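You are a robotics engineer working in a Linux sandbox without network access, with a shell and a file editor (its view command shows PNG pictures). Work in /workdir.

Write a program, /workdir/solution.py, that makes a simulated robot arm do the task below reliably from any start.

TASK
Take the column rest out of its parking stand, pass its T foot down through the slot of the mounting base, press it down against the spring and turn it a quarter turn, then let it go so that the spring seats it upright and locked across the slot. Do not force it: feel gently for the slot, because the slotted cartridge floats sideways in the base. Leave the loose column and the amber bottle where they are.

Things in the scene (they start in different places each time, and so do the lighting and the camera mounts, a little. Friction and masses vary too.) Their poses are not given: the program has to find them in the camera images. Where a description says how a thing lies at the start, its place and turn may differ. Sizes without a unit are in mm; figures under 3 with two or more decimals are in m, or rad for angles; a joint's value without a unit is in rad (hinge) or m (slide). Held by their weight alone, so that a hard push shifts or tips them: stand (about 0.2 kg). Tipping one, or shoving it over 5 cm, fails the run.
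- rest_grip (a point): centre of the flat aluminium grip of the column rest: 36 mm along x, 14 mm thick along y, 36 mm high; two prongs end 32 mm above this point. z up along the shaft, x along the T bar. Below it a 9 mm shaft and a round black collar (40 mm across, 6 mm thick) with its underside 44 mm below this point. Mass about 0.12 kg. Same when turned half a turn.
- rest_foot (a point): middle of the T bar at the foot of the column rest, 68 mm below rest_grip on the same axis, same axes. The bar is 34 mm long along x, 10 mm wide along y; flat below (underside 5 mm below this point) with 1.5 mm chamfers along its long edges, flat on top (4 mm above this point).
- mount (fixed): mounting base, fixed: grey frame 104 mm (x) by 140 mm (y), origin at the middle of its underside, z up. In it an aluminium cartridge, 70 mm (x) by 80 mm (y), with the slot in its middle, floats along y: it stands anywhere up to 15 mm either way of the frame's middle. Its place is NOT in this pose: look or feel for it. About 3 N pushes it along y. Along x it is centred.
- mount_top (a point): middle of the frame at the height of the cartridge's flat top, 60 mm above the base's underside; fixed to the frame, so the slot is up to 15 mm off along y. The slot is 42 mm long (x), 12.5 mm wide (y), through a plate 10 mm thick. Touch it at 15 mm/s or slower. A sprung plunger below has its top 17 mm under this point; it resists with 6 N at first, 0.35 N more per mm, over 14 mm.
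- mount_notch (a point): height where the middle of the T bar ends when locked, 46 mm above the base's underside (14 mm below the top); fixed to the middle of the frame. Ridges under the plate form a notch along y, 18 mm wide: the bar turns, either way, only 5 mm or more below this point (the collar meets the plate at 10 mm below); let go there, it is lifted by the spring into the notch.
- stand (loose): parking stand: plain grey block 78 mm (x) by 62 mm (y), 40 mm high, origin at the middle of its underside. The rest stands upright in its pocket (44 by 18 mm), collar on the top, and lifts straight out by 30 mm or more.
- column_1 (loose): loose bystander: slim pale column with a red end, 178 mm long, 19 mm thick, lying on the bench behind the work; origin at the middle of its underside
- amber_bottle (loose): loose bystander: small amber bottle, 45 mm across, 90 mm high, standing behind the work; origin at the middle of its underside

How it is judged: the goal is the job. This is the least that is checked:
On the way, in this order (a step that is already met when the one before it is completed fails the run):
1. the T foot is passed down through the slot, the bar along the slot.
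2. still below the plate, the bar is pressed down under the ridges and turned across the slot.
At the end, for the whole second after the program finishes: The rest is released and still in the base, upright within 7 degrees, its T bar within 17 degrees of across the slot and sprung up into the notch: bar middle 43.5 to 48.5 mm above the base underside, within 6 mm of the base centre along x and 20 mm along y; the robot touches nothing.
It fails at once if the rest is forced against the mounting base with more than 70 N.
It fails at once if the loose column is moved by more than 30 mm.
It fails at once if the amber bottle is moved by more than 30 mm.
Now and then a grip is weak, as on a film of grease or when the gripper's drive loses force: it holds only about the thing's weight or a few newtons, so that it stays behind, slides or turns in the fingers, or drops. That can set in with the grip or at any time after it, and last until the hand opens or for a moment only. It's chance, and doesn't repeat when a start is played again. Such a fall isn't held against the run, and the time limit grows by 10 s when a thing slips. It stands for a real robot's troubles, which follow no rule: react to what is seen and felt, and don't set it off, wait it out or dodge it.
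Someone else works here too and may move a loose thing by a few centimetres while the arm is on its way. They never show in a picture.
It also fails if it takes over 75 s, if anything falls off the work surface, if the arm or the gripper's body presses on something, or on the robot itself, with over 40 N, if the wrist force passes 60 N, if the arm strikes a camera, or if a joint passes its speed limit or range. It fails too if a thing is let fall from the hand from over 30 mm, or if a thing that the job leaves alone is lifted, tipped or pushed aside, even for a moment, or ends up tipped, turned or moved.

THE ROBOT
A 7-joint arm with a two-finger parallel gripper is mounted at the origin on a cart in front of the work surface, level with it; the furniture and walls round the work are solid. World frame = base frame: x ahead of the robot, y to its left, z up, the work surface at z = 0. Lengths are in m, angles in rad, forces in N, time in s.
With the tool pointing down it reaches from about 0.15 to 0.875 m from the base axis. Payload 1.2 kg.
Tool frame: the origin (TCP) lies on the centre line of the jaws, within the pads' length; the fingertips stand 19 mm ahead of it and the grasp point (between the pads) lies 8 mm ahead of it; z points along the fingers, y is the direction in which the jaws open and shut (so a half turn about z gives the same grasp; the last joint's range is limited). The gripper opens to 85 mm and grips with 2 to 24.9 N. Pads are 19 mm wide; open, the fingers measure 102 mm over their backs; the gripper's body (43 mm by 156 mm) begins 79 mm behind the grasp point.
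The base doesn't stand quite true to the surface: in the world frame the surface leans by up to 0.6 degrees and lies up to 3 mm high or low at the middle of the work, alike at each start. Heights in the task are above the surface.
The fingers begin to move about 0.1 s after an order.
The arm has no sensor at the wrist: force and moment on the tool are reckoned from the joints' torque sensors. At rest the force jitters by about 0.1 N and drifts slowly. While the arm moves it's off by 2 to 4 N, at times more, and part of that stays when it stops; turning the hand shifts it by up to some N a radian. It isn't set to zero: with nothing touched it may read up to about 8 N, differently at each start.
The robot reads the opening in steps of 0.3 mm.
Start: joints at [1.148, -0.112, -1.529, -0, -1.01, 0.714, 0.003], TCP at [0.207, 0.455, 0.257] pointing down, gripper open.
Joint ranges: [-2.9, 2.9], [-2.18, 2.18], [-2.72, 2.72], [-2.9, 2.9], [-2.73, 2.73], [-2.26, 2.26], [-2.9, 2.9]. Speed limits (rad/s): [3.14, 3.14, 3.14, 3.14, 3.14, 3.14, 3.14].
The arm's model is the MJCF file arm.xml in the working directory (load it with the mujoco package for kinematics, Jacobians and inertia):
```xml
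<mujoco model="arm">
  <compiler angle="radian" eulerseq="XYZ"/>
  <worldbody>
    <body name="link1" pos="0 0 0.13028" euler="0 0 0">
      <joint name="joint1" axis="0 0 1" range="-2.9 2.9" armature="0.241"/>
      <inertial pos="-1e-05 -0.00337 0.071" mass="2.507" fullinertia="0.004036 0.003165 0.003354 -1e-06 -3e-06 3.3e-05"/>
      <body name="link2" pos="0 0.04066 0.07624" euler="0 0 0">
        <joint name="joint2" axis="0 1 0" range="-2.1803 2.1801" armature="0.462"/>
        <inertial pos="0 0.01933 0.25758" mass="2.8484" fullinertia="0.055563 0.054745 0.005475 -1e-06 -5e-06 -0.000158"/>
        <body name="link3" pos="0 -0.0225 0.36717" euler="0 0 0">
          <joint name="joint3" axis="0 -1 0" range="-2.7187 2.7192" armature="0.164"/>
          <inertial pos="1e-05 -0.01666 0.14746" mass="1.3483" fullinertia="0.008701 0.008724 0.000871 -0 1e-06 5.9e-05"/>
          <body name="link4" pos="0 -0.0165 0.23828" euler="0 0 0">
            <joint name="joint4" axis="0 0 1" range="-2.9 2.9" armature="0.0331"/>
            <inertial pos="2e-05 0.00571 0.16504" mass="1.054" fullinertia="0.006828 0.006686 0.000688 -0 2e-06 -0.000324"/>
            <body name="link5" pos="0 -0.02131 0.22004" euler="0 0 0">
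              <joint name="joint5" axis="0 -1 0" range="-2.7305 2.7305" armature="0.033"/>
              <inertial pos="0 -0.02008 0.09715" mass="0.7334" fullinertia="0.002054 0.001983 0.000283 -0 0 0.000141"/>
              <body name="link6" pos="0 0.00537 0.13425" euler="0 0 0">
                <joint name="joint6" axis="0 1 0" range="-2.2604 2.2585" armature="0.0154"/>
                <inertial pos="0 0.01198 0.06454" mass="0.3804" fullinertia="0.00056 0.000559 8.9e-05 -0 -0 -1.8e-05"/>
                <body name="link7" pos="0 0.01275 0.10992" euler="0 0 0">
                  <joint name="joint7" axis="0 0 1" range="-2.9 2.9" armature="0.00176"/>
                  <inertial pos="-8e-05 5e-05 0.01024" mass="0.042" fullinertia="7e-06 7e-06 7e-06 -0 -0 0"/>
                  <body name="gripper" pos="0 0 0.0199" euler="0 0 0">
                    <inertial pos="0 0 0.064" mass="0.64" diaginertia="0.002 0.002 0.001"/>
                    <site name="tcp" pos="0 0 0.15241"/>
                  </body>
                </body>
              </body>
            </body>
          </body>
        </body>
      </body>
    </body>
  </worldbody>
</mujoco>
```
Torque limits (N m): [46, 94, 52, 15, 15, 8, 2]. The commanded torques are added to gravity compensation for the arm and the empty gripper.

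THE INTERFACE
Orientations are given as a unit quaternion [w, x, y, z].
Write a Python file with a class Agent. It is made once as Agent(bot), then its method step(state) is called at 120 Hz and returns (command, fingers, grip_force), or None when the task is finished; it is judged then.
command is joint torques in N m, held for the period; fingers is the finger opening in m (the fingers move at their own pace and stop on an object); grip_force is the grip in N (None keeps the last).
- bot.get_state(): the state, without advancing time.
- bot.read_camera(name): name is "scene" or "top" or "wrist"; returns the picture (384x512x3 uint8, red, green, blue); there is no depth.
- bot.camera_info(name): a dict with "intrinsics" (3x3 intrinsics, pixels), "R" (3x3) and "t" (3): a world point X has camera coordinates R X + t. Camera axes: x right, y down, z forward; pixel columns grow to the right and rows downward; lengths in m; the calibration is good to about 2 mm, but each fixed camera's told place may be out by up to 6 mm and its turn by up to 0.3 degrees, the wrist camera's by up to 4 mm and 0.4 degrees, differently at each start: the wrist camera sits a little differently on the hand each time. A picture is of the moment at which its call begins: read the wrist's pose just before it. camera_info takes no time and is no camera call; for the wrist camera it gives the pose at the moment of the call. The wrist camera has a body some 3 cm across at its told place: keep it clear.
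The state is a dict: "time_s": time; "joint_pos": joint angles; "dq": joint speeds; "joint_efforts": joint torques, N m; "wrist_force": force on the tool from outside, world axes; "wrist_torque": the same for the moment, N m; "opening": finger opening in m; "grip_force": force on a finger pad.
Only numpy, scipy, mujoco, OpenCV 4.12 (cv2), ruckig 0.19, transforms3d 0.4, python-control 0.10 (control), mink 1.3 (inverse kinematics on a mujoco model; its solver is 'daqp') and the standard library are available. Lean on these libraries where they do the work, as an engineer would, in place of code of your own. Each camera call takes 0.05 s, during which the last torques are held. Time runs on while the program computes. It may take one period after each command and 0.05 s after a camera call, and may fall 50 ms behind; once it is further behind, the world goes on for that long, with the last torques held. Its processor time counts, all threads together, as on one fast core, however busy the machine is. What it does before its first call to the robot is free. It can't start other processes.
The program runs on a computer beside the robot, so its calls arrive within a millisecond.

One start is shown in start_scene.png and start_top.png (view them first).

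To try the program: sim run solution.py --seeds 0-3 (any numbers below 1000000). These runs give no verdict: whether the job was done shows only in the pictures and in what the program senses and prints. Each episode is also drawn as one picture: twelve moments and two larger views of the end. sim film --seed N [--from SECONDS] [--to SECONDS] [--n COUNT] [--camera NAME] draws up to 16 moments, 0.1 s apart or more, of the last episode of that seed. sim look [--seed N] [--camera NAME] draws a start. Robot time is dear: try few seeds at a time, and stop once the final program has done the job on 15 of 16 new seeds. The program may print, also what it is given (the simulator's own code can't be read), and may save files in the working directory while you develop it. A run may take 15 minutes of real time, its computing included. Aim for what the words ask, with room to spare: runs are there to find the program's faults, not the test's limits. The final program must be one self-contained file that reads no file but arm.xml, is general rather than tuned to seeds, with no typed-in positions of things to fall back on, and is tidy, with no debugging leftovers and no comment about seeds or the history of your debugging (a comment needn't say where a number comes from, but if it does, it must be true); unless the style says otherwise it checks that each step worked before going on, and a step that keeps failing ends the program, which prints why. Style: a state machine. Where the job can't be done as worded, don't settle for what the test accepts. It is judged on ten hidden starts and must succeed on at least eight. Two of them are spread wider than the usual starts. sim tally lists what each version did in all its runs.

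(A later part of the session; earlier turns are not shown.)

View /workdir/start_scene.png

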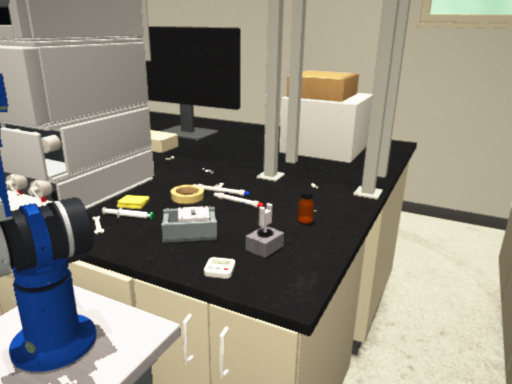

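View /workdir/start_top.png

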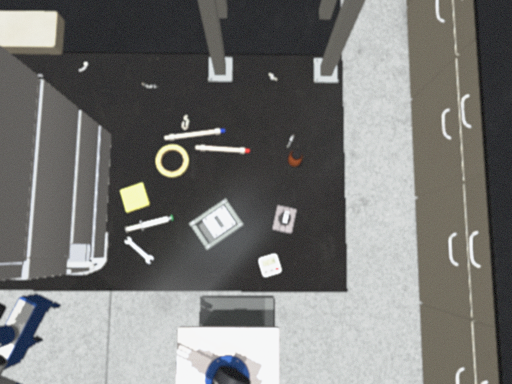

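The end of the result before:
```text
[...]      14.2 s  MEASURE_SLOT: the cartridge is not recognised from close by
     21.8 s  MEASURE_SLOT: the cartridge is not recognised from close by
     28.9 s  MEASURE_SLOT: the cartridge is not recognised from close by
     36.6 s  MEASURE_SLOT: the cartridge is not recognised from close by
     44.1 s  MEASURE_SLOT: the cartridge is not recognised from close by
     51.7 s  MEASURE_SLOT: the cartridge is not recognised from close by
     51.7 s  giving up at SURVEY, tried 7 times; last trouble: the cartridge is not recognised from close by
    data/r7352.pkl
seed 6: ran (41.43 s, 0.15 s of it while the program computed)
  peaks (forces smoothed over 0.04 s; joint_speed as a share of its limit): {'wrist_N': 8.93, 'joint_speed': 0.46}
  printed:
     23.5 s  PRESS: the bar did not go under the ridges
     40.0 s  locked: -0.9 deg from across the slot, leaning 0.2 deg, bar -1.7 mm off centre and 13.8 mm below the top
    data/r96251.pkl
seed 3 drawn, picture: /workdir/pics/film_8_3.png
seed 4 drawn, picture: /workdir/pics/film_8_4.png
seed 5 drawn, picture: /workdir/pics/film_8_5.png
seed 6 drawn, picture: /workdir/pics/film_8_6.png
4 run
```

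```bash
cd /workdir; python dev/show.py data/r7352.pkl 0 30; cp m.png m3.png; python dev/show.py data/r96251.pkl 11 37; cp m2.png m4.png; echo; python dev/show.py data/r34394.pkl 17 50
```

View /workdir/m3.png

View /workdir/m2.png

View /workdir/m4.png

```text
13.0 REST 0.82 w[520.6, -328.6, 85.5, 17.9, 0.3, -0.1] hand[0.1, 0.1, -0.2, -0.6, 0.3, -0.1] slot[36.3, -313.1, 25.1, 13.5, 0.3, -0.1]
14.0 REST 0.81 w[520.9, -328.5, 85.9, 18.6, 0.4, 0.2] hand[0.2, 0.2, 0.2, -0.0, 0.4, 0.2] slot[36.5, -313.1, 25.5, 14.2, 0.4, 0.2]
15.2 REST 0.82 w[521.2, -328.6, 101.4, 18.6, 0.4, 0.2] hand[0.5, 0.1, 0.5, -0.0, 0.4, 0.3] slot[36.9, -313.2, 41.0, 14.1, 0.4, 0.2]
17.9 REST 0.85 w[460.3, -20.0, 174.9, 4.5, 0.1, 0.0] hand[0.2, 0.1, 0.3, -0.1, 0.6, 0.3] slot[-0.1, -0.7, 114.5, 0.1, 0.1, 0.0]
18.9 REST 0.83 w[460.9, -19.8, 140.9, 4.4, -0.0, -0.1] hand[0.3, 0.1, 0.4, -0.1, 0.7, 0.3] slot[0.5, -0.6, 80.5, 0.0, -0.0, -0.1]
18.9 CARTRIDGE 0.75 w[460.4, -19.2, 60.4, 4.4, 0.0, 0.0] hand[-1.2, 1.3, -80.0, -0.1, 0.7, 0.4] slot[0.0, 0.0, 0.0, 0.0, 0.0, 0.0]
21.5 REST 0.85 w[460.6, -19.1, 116.3, 4.4, -0.2, -0.0] hand[0.2, 0.1, 0.2, -0.1, 0.6, 0.3] slot[0.3, 0.0, 55.9, -0.0, -0.2, -0.0]
23.5 REST 0.66 w[459.8, -19.0, 108.3, 4.4, 0.2, -0.0] hand[-0.8, 0.3, 5.0, -0.1, 0.8, 0.3] slot[-0.5, 0.3, 47.9, 0.0, 0.2, -0.0]
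27.3 REST 0.69 w[461.6, -19.0, 116.6, 3.6, -0.1, 0.6] hand[0.9, 1.6, -61.5, 68.8, -0.1, 0.5] slot[1.3, 0.1, 56.2, -0.9, -0.1, 0.6]
27.4 REST 0.69 w[461.6, -19.0, 116.6, 3.6, -0.1, 0.5] hand[0.9, 1.6, -61.5, 68.8, -0.1, 0.5] slot[1.3, 0.1, 56.2, -0.8, -0.1, 0.5]
27.5 REST 0.69 w[461.6, -19.0, 116.6, 3.6, -0.1, 0.6] hand[1.6, -1.2, -61.9, -0.8, -0.0, 0.5] slot[1.3, 0.1, 56.2, -0.9, -0.1, 0.6]
30.5 REST 0.75 w[460.7, -19.0, 115.1, 4.5, 0.1, -0.2] hand[-1.0, 0.3, -1.8, 1.0, 0.1, -0.2] slot[0.3, 0.2, 54.8, 0.1, 0.1, -0.2]
31.4 REST 0.81 w[460.7, -19.2, 115.1, 3.6, 0.2, 0.1] hand[-0.9, 0.2, -1.8, 0.0, 0.2, 0.1] slot[0.3, -0.0, 54.8, -0.8, 0.2, 0.1]
33.3 REST 0.77 w[460.6, -19.1, 106.8, 3.5, 0.2, 0.1] hand[-1.5, 0.3, 1.5, -0.0, 0.5, 0.2] slot[0.2, 0.1, 46.4, -0.9, 0.2, 0.1]
35.6 REST 0.73 w[459.5, -19.1, 107.0, -85.2, 0.1, 0.0] hand[-1.3, 0.2, 1.8, -0.0, 0.5, 0.3] slot[-0.9, 0.1, 46.6, -89.7, 0.1, 0.0]

17.9 REST 0.66 w[519.8, 30.5, 174.9, 16.5, 0.4, 0.0] hand[-0.1, 0.1, -0.7, -0.0, 0.3, 0.2] slot[-0.5, -0.6, 115.3, 0.2, 0.4, 0.0]
18.9 REST 0.68 w[519.9, 30.6, 140.2, 16.4, 0.3, 0.0] hand[0.0, 0.1, -0.6, -0.0, 0.5, 0.3] slot[-0.4, -0.5, 80.6, 0.0, 0.3, 0.0]
18.9 CARTRIDGE 0.69 w[520.2, 31.2, 59.6, 16.3, 0.0, -0.0] hand[0.2, 0.9, -81.1, -0.0, 0.2, 0.2] slot[-0.0, -0.0, 0.0, -0.0, 0.0, -0.0]
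21.7 REST 0.63 w[520.9, 31.1, 116.2, 16.3, -0.0, 0.0] hand[0.2, 0.0, -0.1, -0.0, 0.6, 0.3] slot[0.7, -0.2, 56.6, -0.0, -0.0, 0.0]
22.0 REST 0.63 w[521.0, 31.1, 116.3, 16.3, 0.0, 0.1] hand[0.3, -0.0, -0.0, -0.0, 0.7, 0.3] slot[0.8, -0.2, 56.7, -0.0, 0.0, 0.1]
24.0 REST 0.26 w[522.3, 30.7, 102.6, 16.3, 1.4, 0.1] hand[0.8, -0.8, 0.1, -0.0, 2.2, 0.4] slot[1.8, -1.0, 43.0, -0.0, 1.4, 0.1]
24.3 REST 0.67 w[520.9, 31.3, 112.1, 16.3, 0.4, 0.0] hand[-0.3, 0.1, 9.6, -0.0, 1.3, 0.3] slot[0.7, -0.1, 52.5, -0.1, 0.4, 0.0]
28.2 REST 0.70 w[521.5, 31.6, 116.4, 15.9, -0.1, 0.3] hand[0.1, 1.0, -65.8, 69.3, -0.1, 0.3] slot[1.3, 0.0, 56.8, -0.4, -0.1, 0.3]
28.4 REST 0.70 w[521.5, 31.6, 116.4, 15.9, -0.1, 0.3] hand[0.1, 1.0, -65.8, 69.3, -0.1, 0.3] slot[1.3, 0.0, 56.8, -0.4, -0.1, 0.3]
28.5 REST 0.70 w[521.5, 31.6, 116.4, 15.9, -0.1, 0.3] hand[0.7, 0.5, -66.4, -0.5, -0.1, 0.4] slot[1.3, 0.0, 56.8, -0.4, -0.1, 0.3]
31.6 REST 0.70 w[520.8, 31.5, 115.1, 16.6, 0.3, -0.3] hand[-0.8, -0.0, -1.6, 0.7, 0.3, -0.3] slot[0.6, 0.2, 55.5, 0.2, 0.3, -0.3]
32.5 REST 0.67 w[520.8, 31.7, 115.2, 15.9, 0.4, 0.2] hand[-0.7, 0.2, -1.5, 0.0, 0.4, 0.1] slot[0.7, 0.3, 55.6, -0.4, 0.4, 0.2]
34.5 REST 0.19 w[519.0, 30.8, 101.0, 16.0, 0.3, 0.2] hand[-0.9, -0.8, -2.0, 0.0, 0.5, 0.2] slot[-1.2, 0.0, 41.4, -0.4, 0.3, 0.2]
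34.9 REST 0.74 w[519.4, 32.1, 114.2, 16.0, 0.2, 0.1] hand[-0.2, 0.3, 11.3, 0.0, 0.4, 0.2] slot[-0.6, 1.1, 54.6, -0.4, 0.2, 0.1]
38.8 REST 0.72 w[520.2, 32.6, 116.1, 15.6, -0.0, 0.2] hand[-0.2, 1.3, -68.8, 69.3, -0.0, 0.2] slot[0.4, 1.3, 56.5, -0.7, -0.0, 0.2]
38.9 REST 0.72 w[520.2, 32.6, 116.1, 15.6, -0.0, 0.2] hand[-0.2, 1.3, -68.8, 69.3, -0.0, 0.2] slot[0.4, 1.3, 56.5, -0.7, -0.0, 0.2]
39.0 REST 0.72 w[520.2, 32.6, 116.1, 15.6, -0.0, 0.2] hand[1.1, 0.7, -68.8, -0.3, -0.0, 0.2] slot[0.4, 1.3, 56.5, -0.7, -0.0, 0.2]
42.2 REST 0.68 w[519.7, 32.4, 115.4, 16.1, 0.3, -0.2] hand[-0.6, -0.1, -1.1, 0.5, 0.3, -0.2] slot[-0.1, 1.3, 55.8, -0.2, 0.3, -0.2]
43.1 REST 0.65 w[519.9, 32.5, 115.5, 15.7, 0.4, 0.0] hand[-0.5, 0.1, -0.9, -0.0, 0.5, 0.0] slot[0.0, 1.4, 55.9, -0.7, 0.4, 0.0]
43.5 REST 0.65 w[520.0, 32.5, 115.7, 15.7, 0.5, 0.0] hand[-0.4, 0.1, -0.7, -0.0, 0.6, 0.1] slot[0.1, 1.4, 56.1, -0.7, 0.5, 0.0]
45.4 REST 0.66 w[519.7, 32.5, 103.5, 15.7, 0.3, -0.0] hand[-0.4, 0.1, -0.8, -0.0, 0.7, 0.0] slot[-0.1, 1.4, 43.9, -0.6, 0.3, -0.0]
47.7 REST 0.59 w[520.2, 33.3, 105.7, -73.4, 0.0, 0.2] hand[-0.4, 0.0, -0.8, -0.1, 0.6, 0.1] slot[0.6, 2.0, 46.1, -89.7, 0.0, 0.2]
48.1 REST 0.59 w[520.2, 33.1, 105.9, -73.4, 0.1, 0.2] hand[-0.2, -0.0, -0.6, -0.1, 0.7, 0.1] slot[0.6, 1.9, 46.3, -89.7, 0.1, 0.2]
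Traceback (most recent call last):
  File "/workdir/dev/show.py", line 4, in <module>
    plot(t,[('z',np.c_[G('p')[:,2],G('x')[:,2]]),('perr',(G('p')[:]-np.vstack([G('x')[:1],G('x')[:-1]])[:,:3])*1e3),('F',G('wrist_force')),('Mz,tau7',np.c_[G('wrist_torque')[:,2],G('tau')[:,6]]),('q7err',(G('joint_pos')-np.vstack([G('qr')[:1],G('qr')[:-1]]))[:,6]),('dq',G('dq')),('open',np.minimum(G('opening'),.04)),('grip',G('grip_force'))],'m2.png',H=130)
    ~~~~^^^^^^^^^^^^^^^^^^^^^^^^^^^^^^^^^^^^^^^^^^^^^^^^^^^^^^^^^^^^^^^^^^^^^^^^^^^^^^^^^^^^^^^^^^^^^^^^^^^^^^^^^^^^^^^^^^^^^^^^^^^^^^^^^^^^^^^^^^^^^^^^^^^^^^^^^^^^^^^^^^^^^^^^^^^^^^^^^^^^^^^^^^^^^^^^^^^^^^^^^^^^^^^^^^^^^^^^^^^^^^^^^^^^^^^^^^^^^^^^^^^^^^^^^^^^^^^^^^^^^^^^^^^^^^^^^^^^^^^^^^^^^^^^^^^^^^^^^^^^^^^^^^^^^^^^^^^^^^^^^^^^^^^^^^^^^^^^^^^^^^^^^^^^^^^
  File "/workdir/dev/plot.py", line 8, in plot
    y0=int((hi)/(hi-lo)*(H-1)); cv2.line(im,(0,y0),(W,y0),(200,)*3)
                                ~~~~~~~~^^^^^^^^^^^^^^^^^^^^^^^^^^^
cv2.error: OpenCV(4.12.0) :-1: error: (-5:Bad argument) in function 'line'
> Overload resolution failed:
>  - Can't parse 'pt1'. Sequence item with index 1 has a wrong type
>  - Can't parse 'pt1'. Sequence item with index 1 has a wrong type
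```

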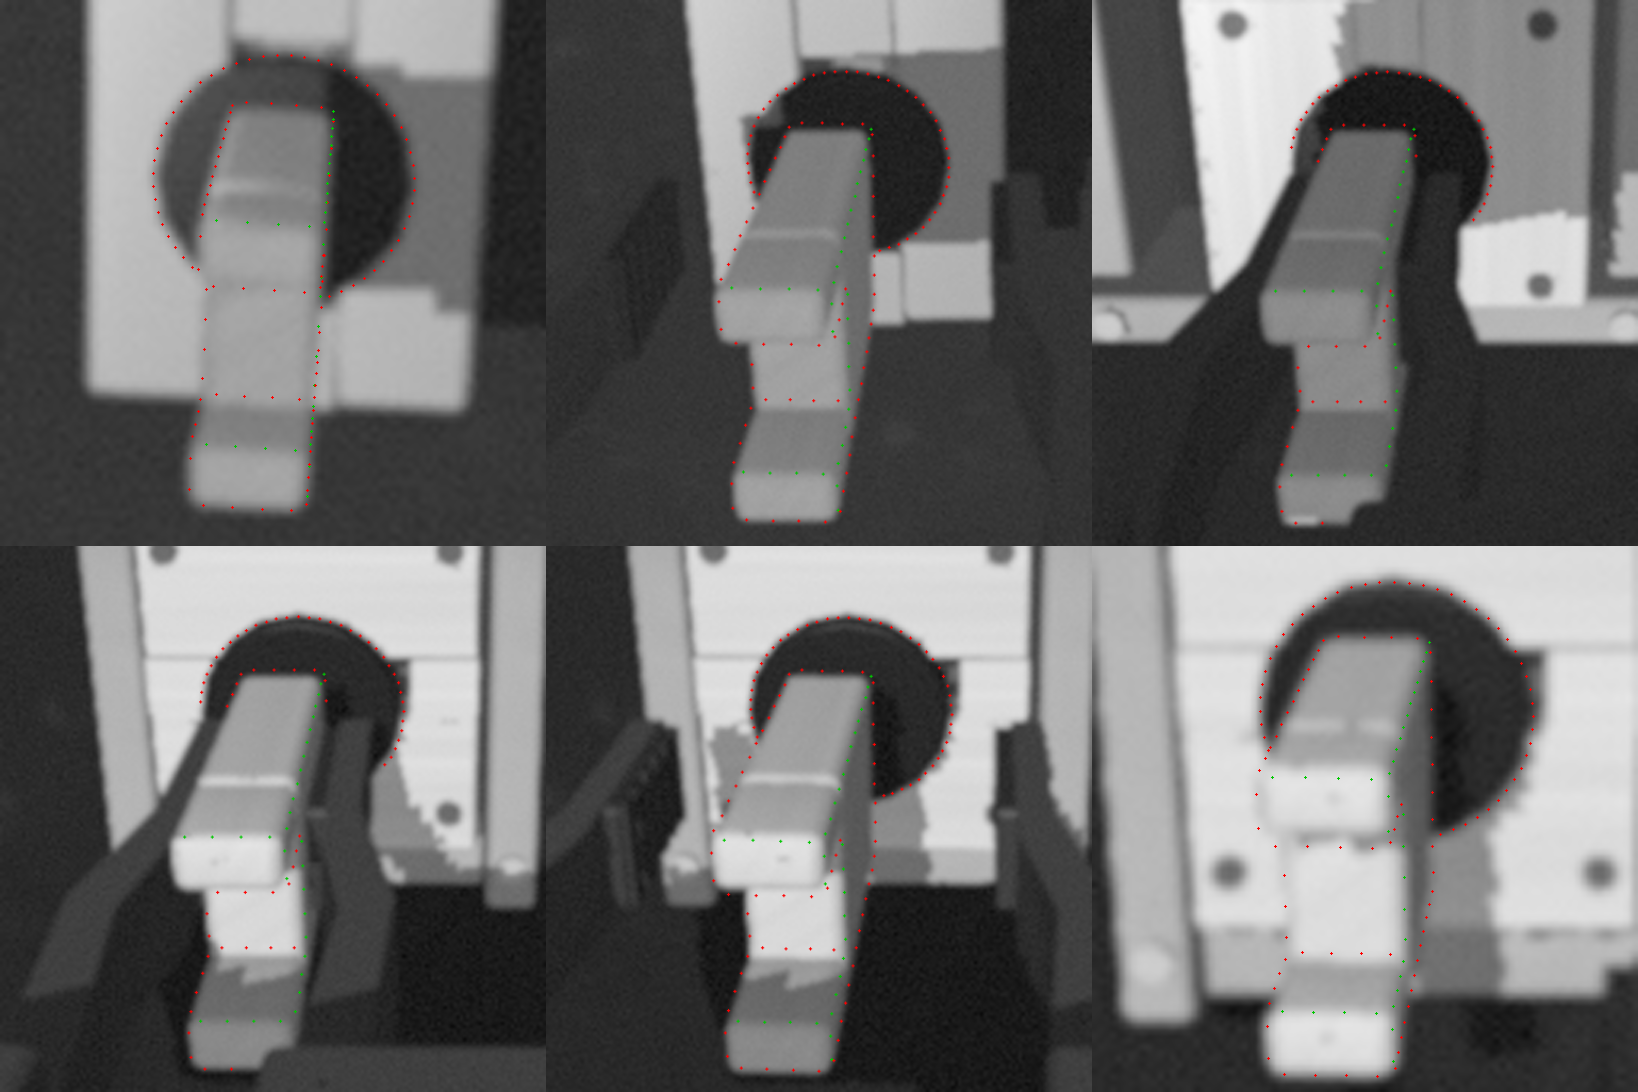

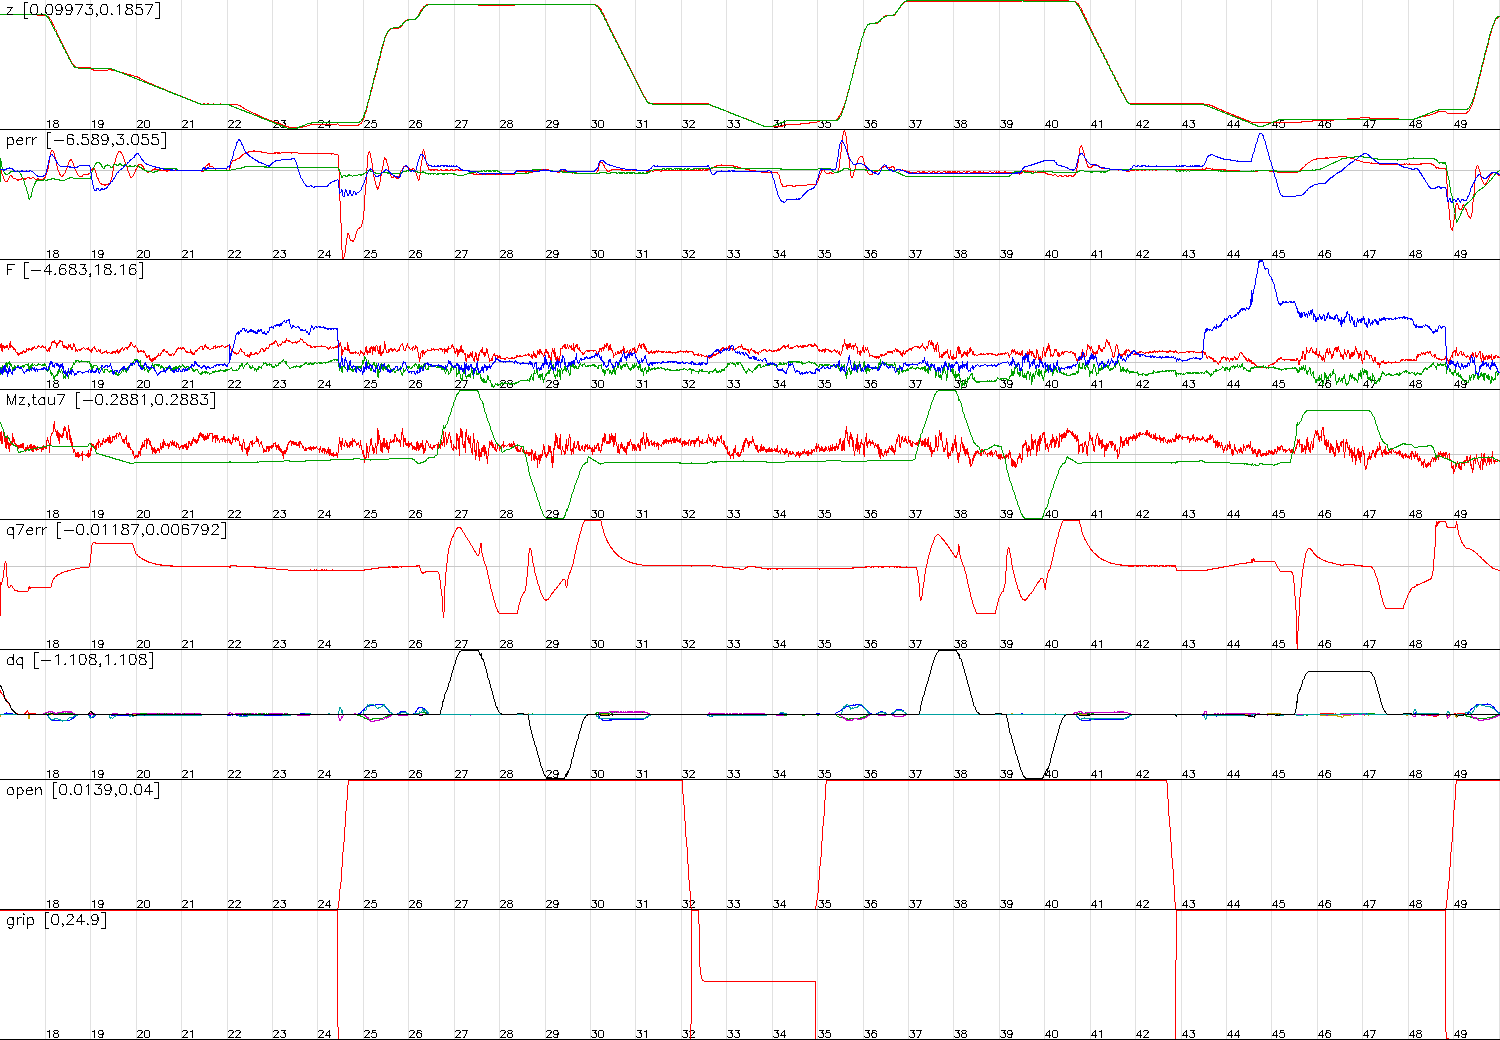

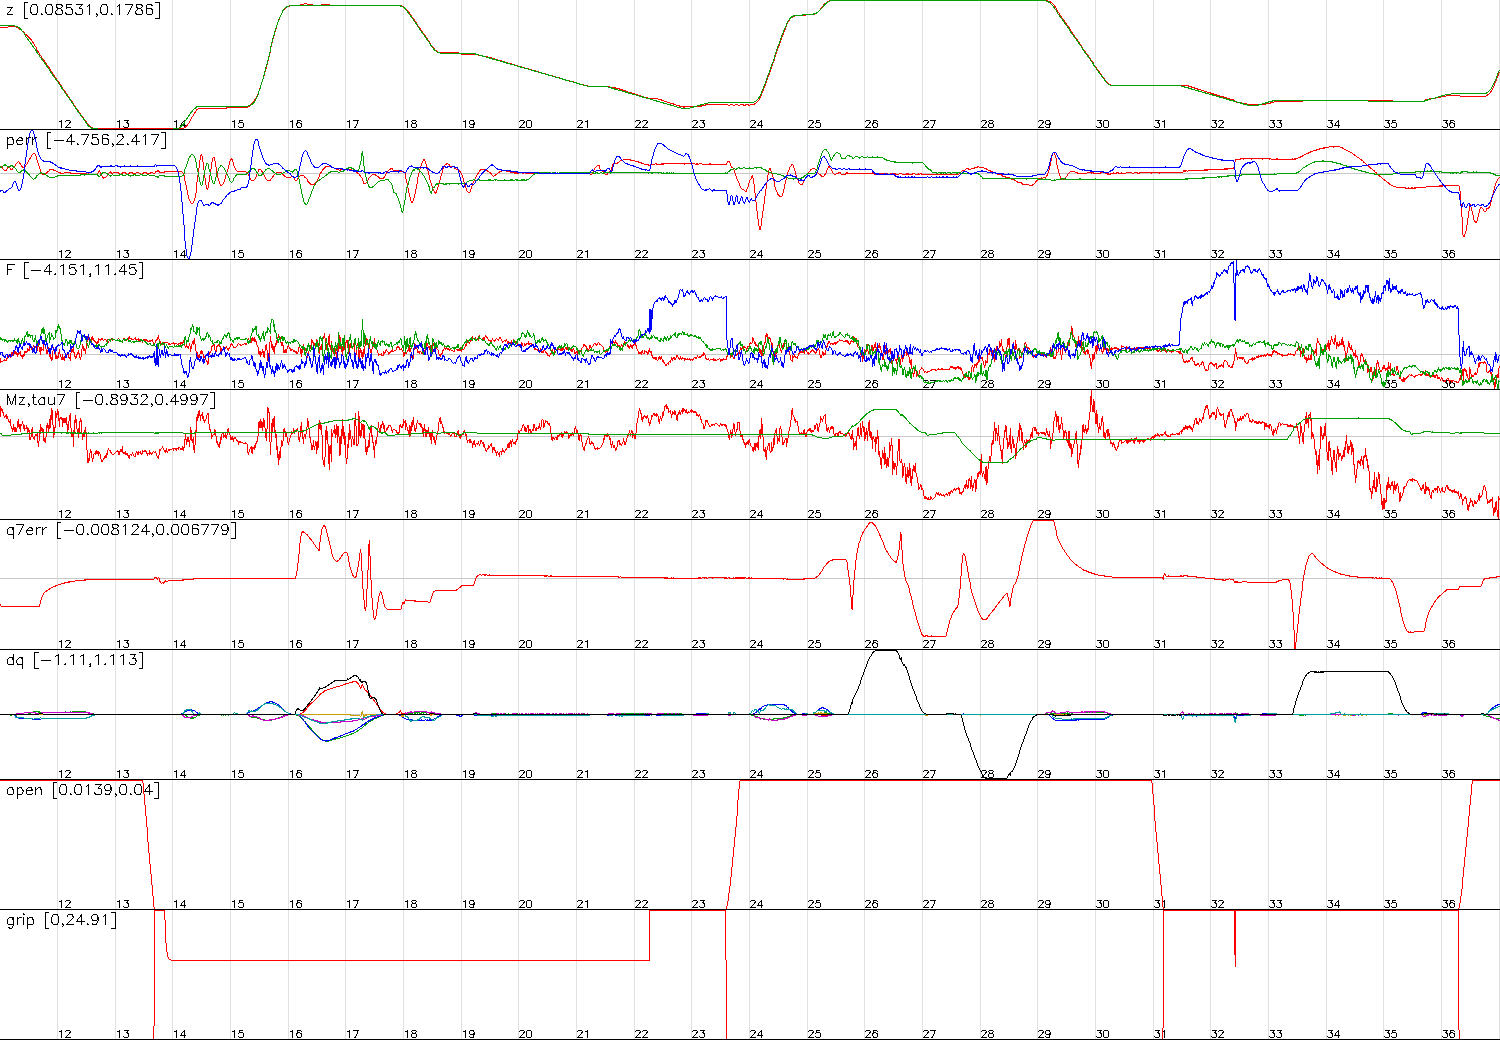

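```bash
cd /workdir; sed -i 's/ys.max()+1e-9/ys.max()+1e-5/' dev/plot.py; python dev/show.py data/r7352.pkl 0 30; cat > dev/z.py <<'E'
import sys,pickle;sys.path.insert(0,'.');import solution as S;from solution import *;from tools import *
D=pickle.load(open('data/r7352.pkl','rb'));I=[]
f=D['fits'][0]
for T in (f['guess'],f['pose']):
  for d in f['views']:
    v=View.__new__(View);v.__dict__=d;I.append(overlay(v,[(CARTRIDGE,T)]))
I+=[p['img'][...,::-1] for p in D['pics'][1:4]]
grid(I,3)
E
python dev/z.py
```

View /workdir/m.png

```text
6.9 CARTRIDGE 0.60 w[462.0, 5.8, 57.6, -0.9, 0.0, 0.1] hand[19.7, -2.2, -62.5, 0.7, 0.0, 0.1] slot[5.0, -2.2, -2.4, 1.1, 0.0, 0.1]
14.2 CARTRIDGE 0.60 w[462.0, 5.8, 57.6, -1.0, 0.0, 0.2] hand[19.7, -2.1, -62.6, 0.6, 0.0, 0.2] slot[5.0, -2.2, -2.4, 1.0, 0.0, 0.2]
21.8 CARTRIDGE 0.61 w[462.0, 5.8, 57.6, -1.0, 0.0, 0.2] hand[19.8, -2.1, -62.6, 0.6, 0.0, 0.2] slot[5.0, -2.2, -2.4, 1.0, 0.0, 0.2]
28.9 CARTRIDGE 0.61 w[462.0, 5.8, 57.6, -1.0, 0.0, 0.2] hand[19.7, -2.1, -62.6, 0.6, 0.0, 0.2] slot[5.0, -2.2, -2.4, 1.0, 0.0, 0.2]
```

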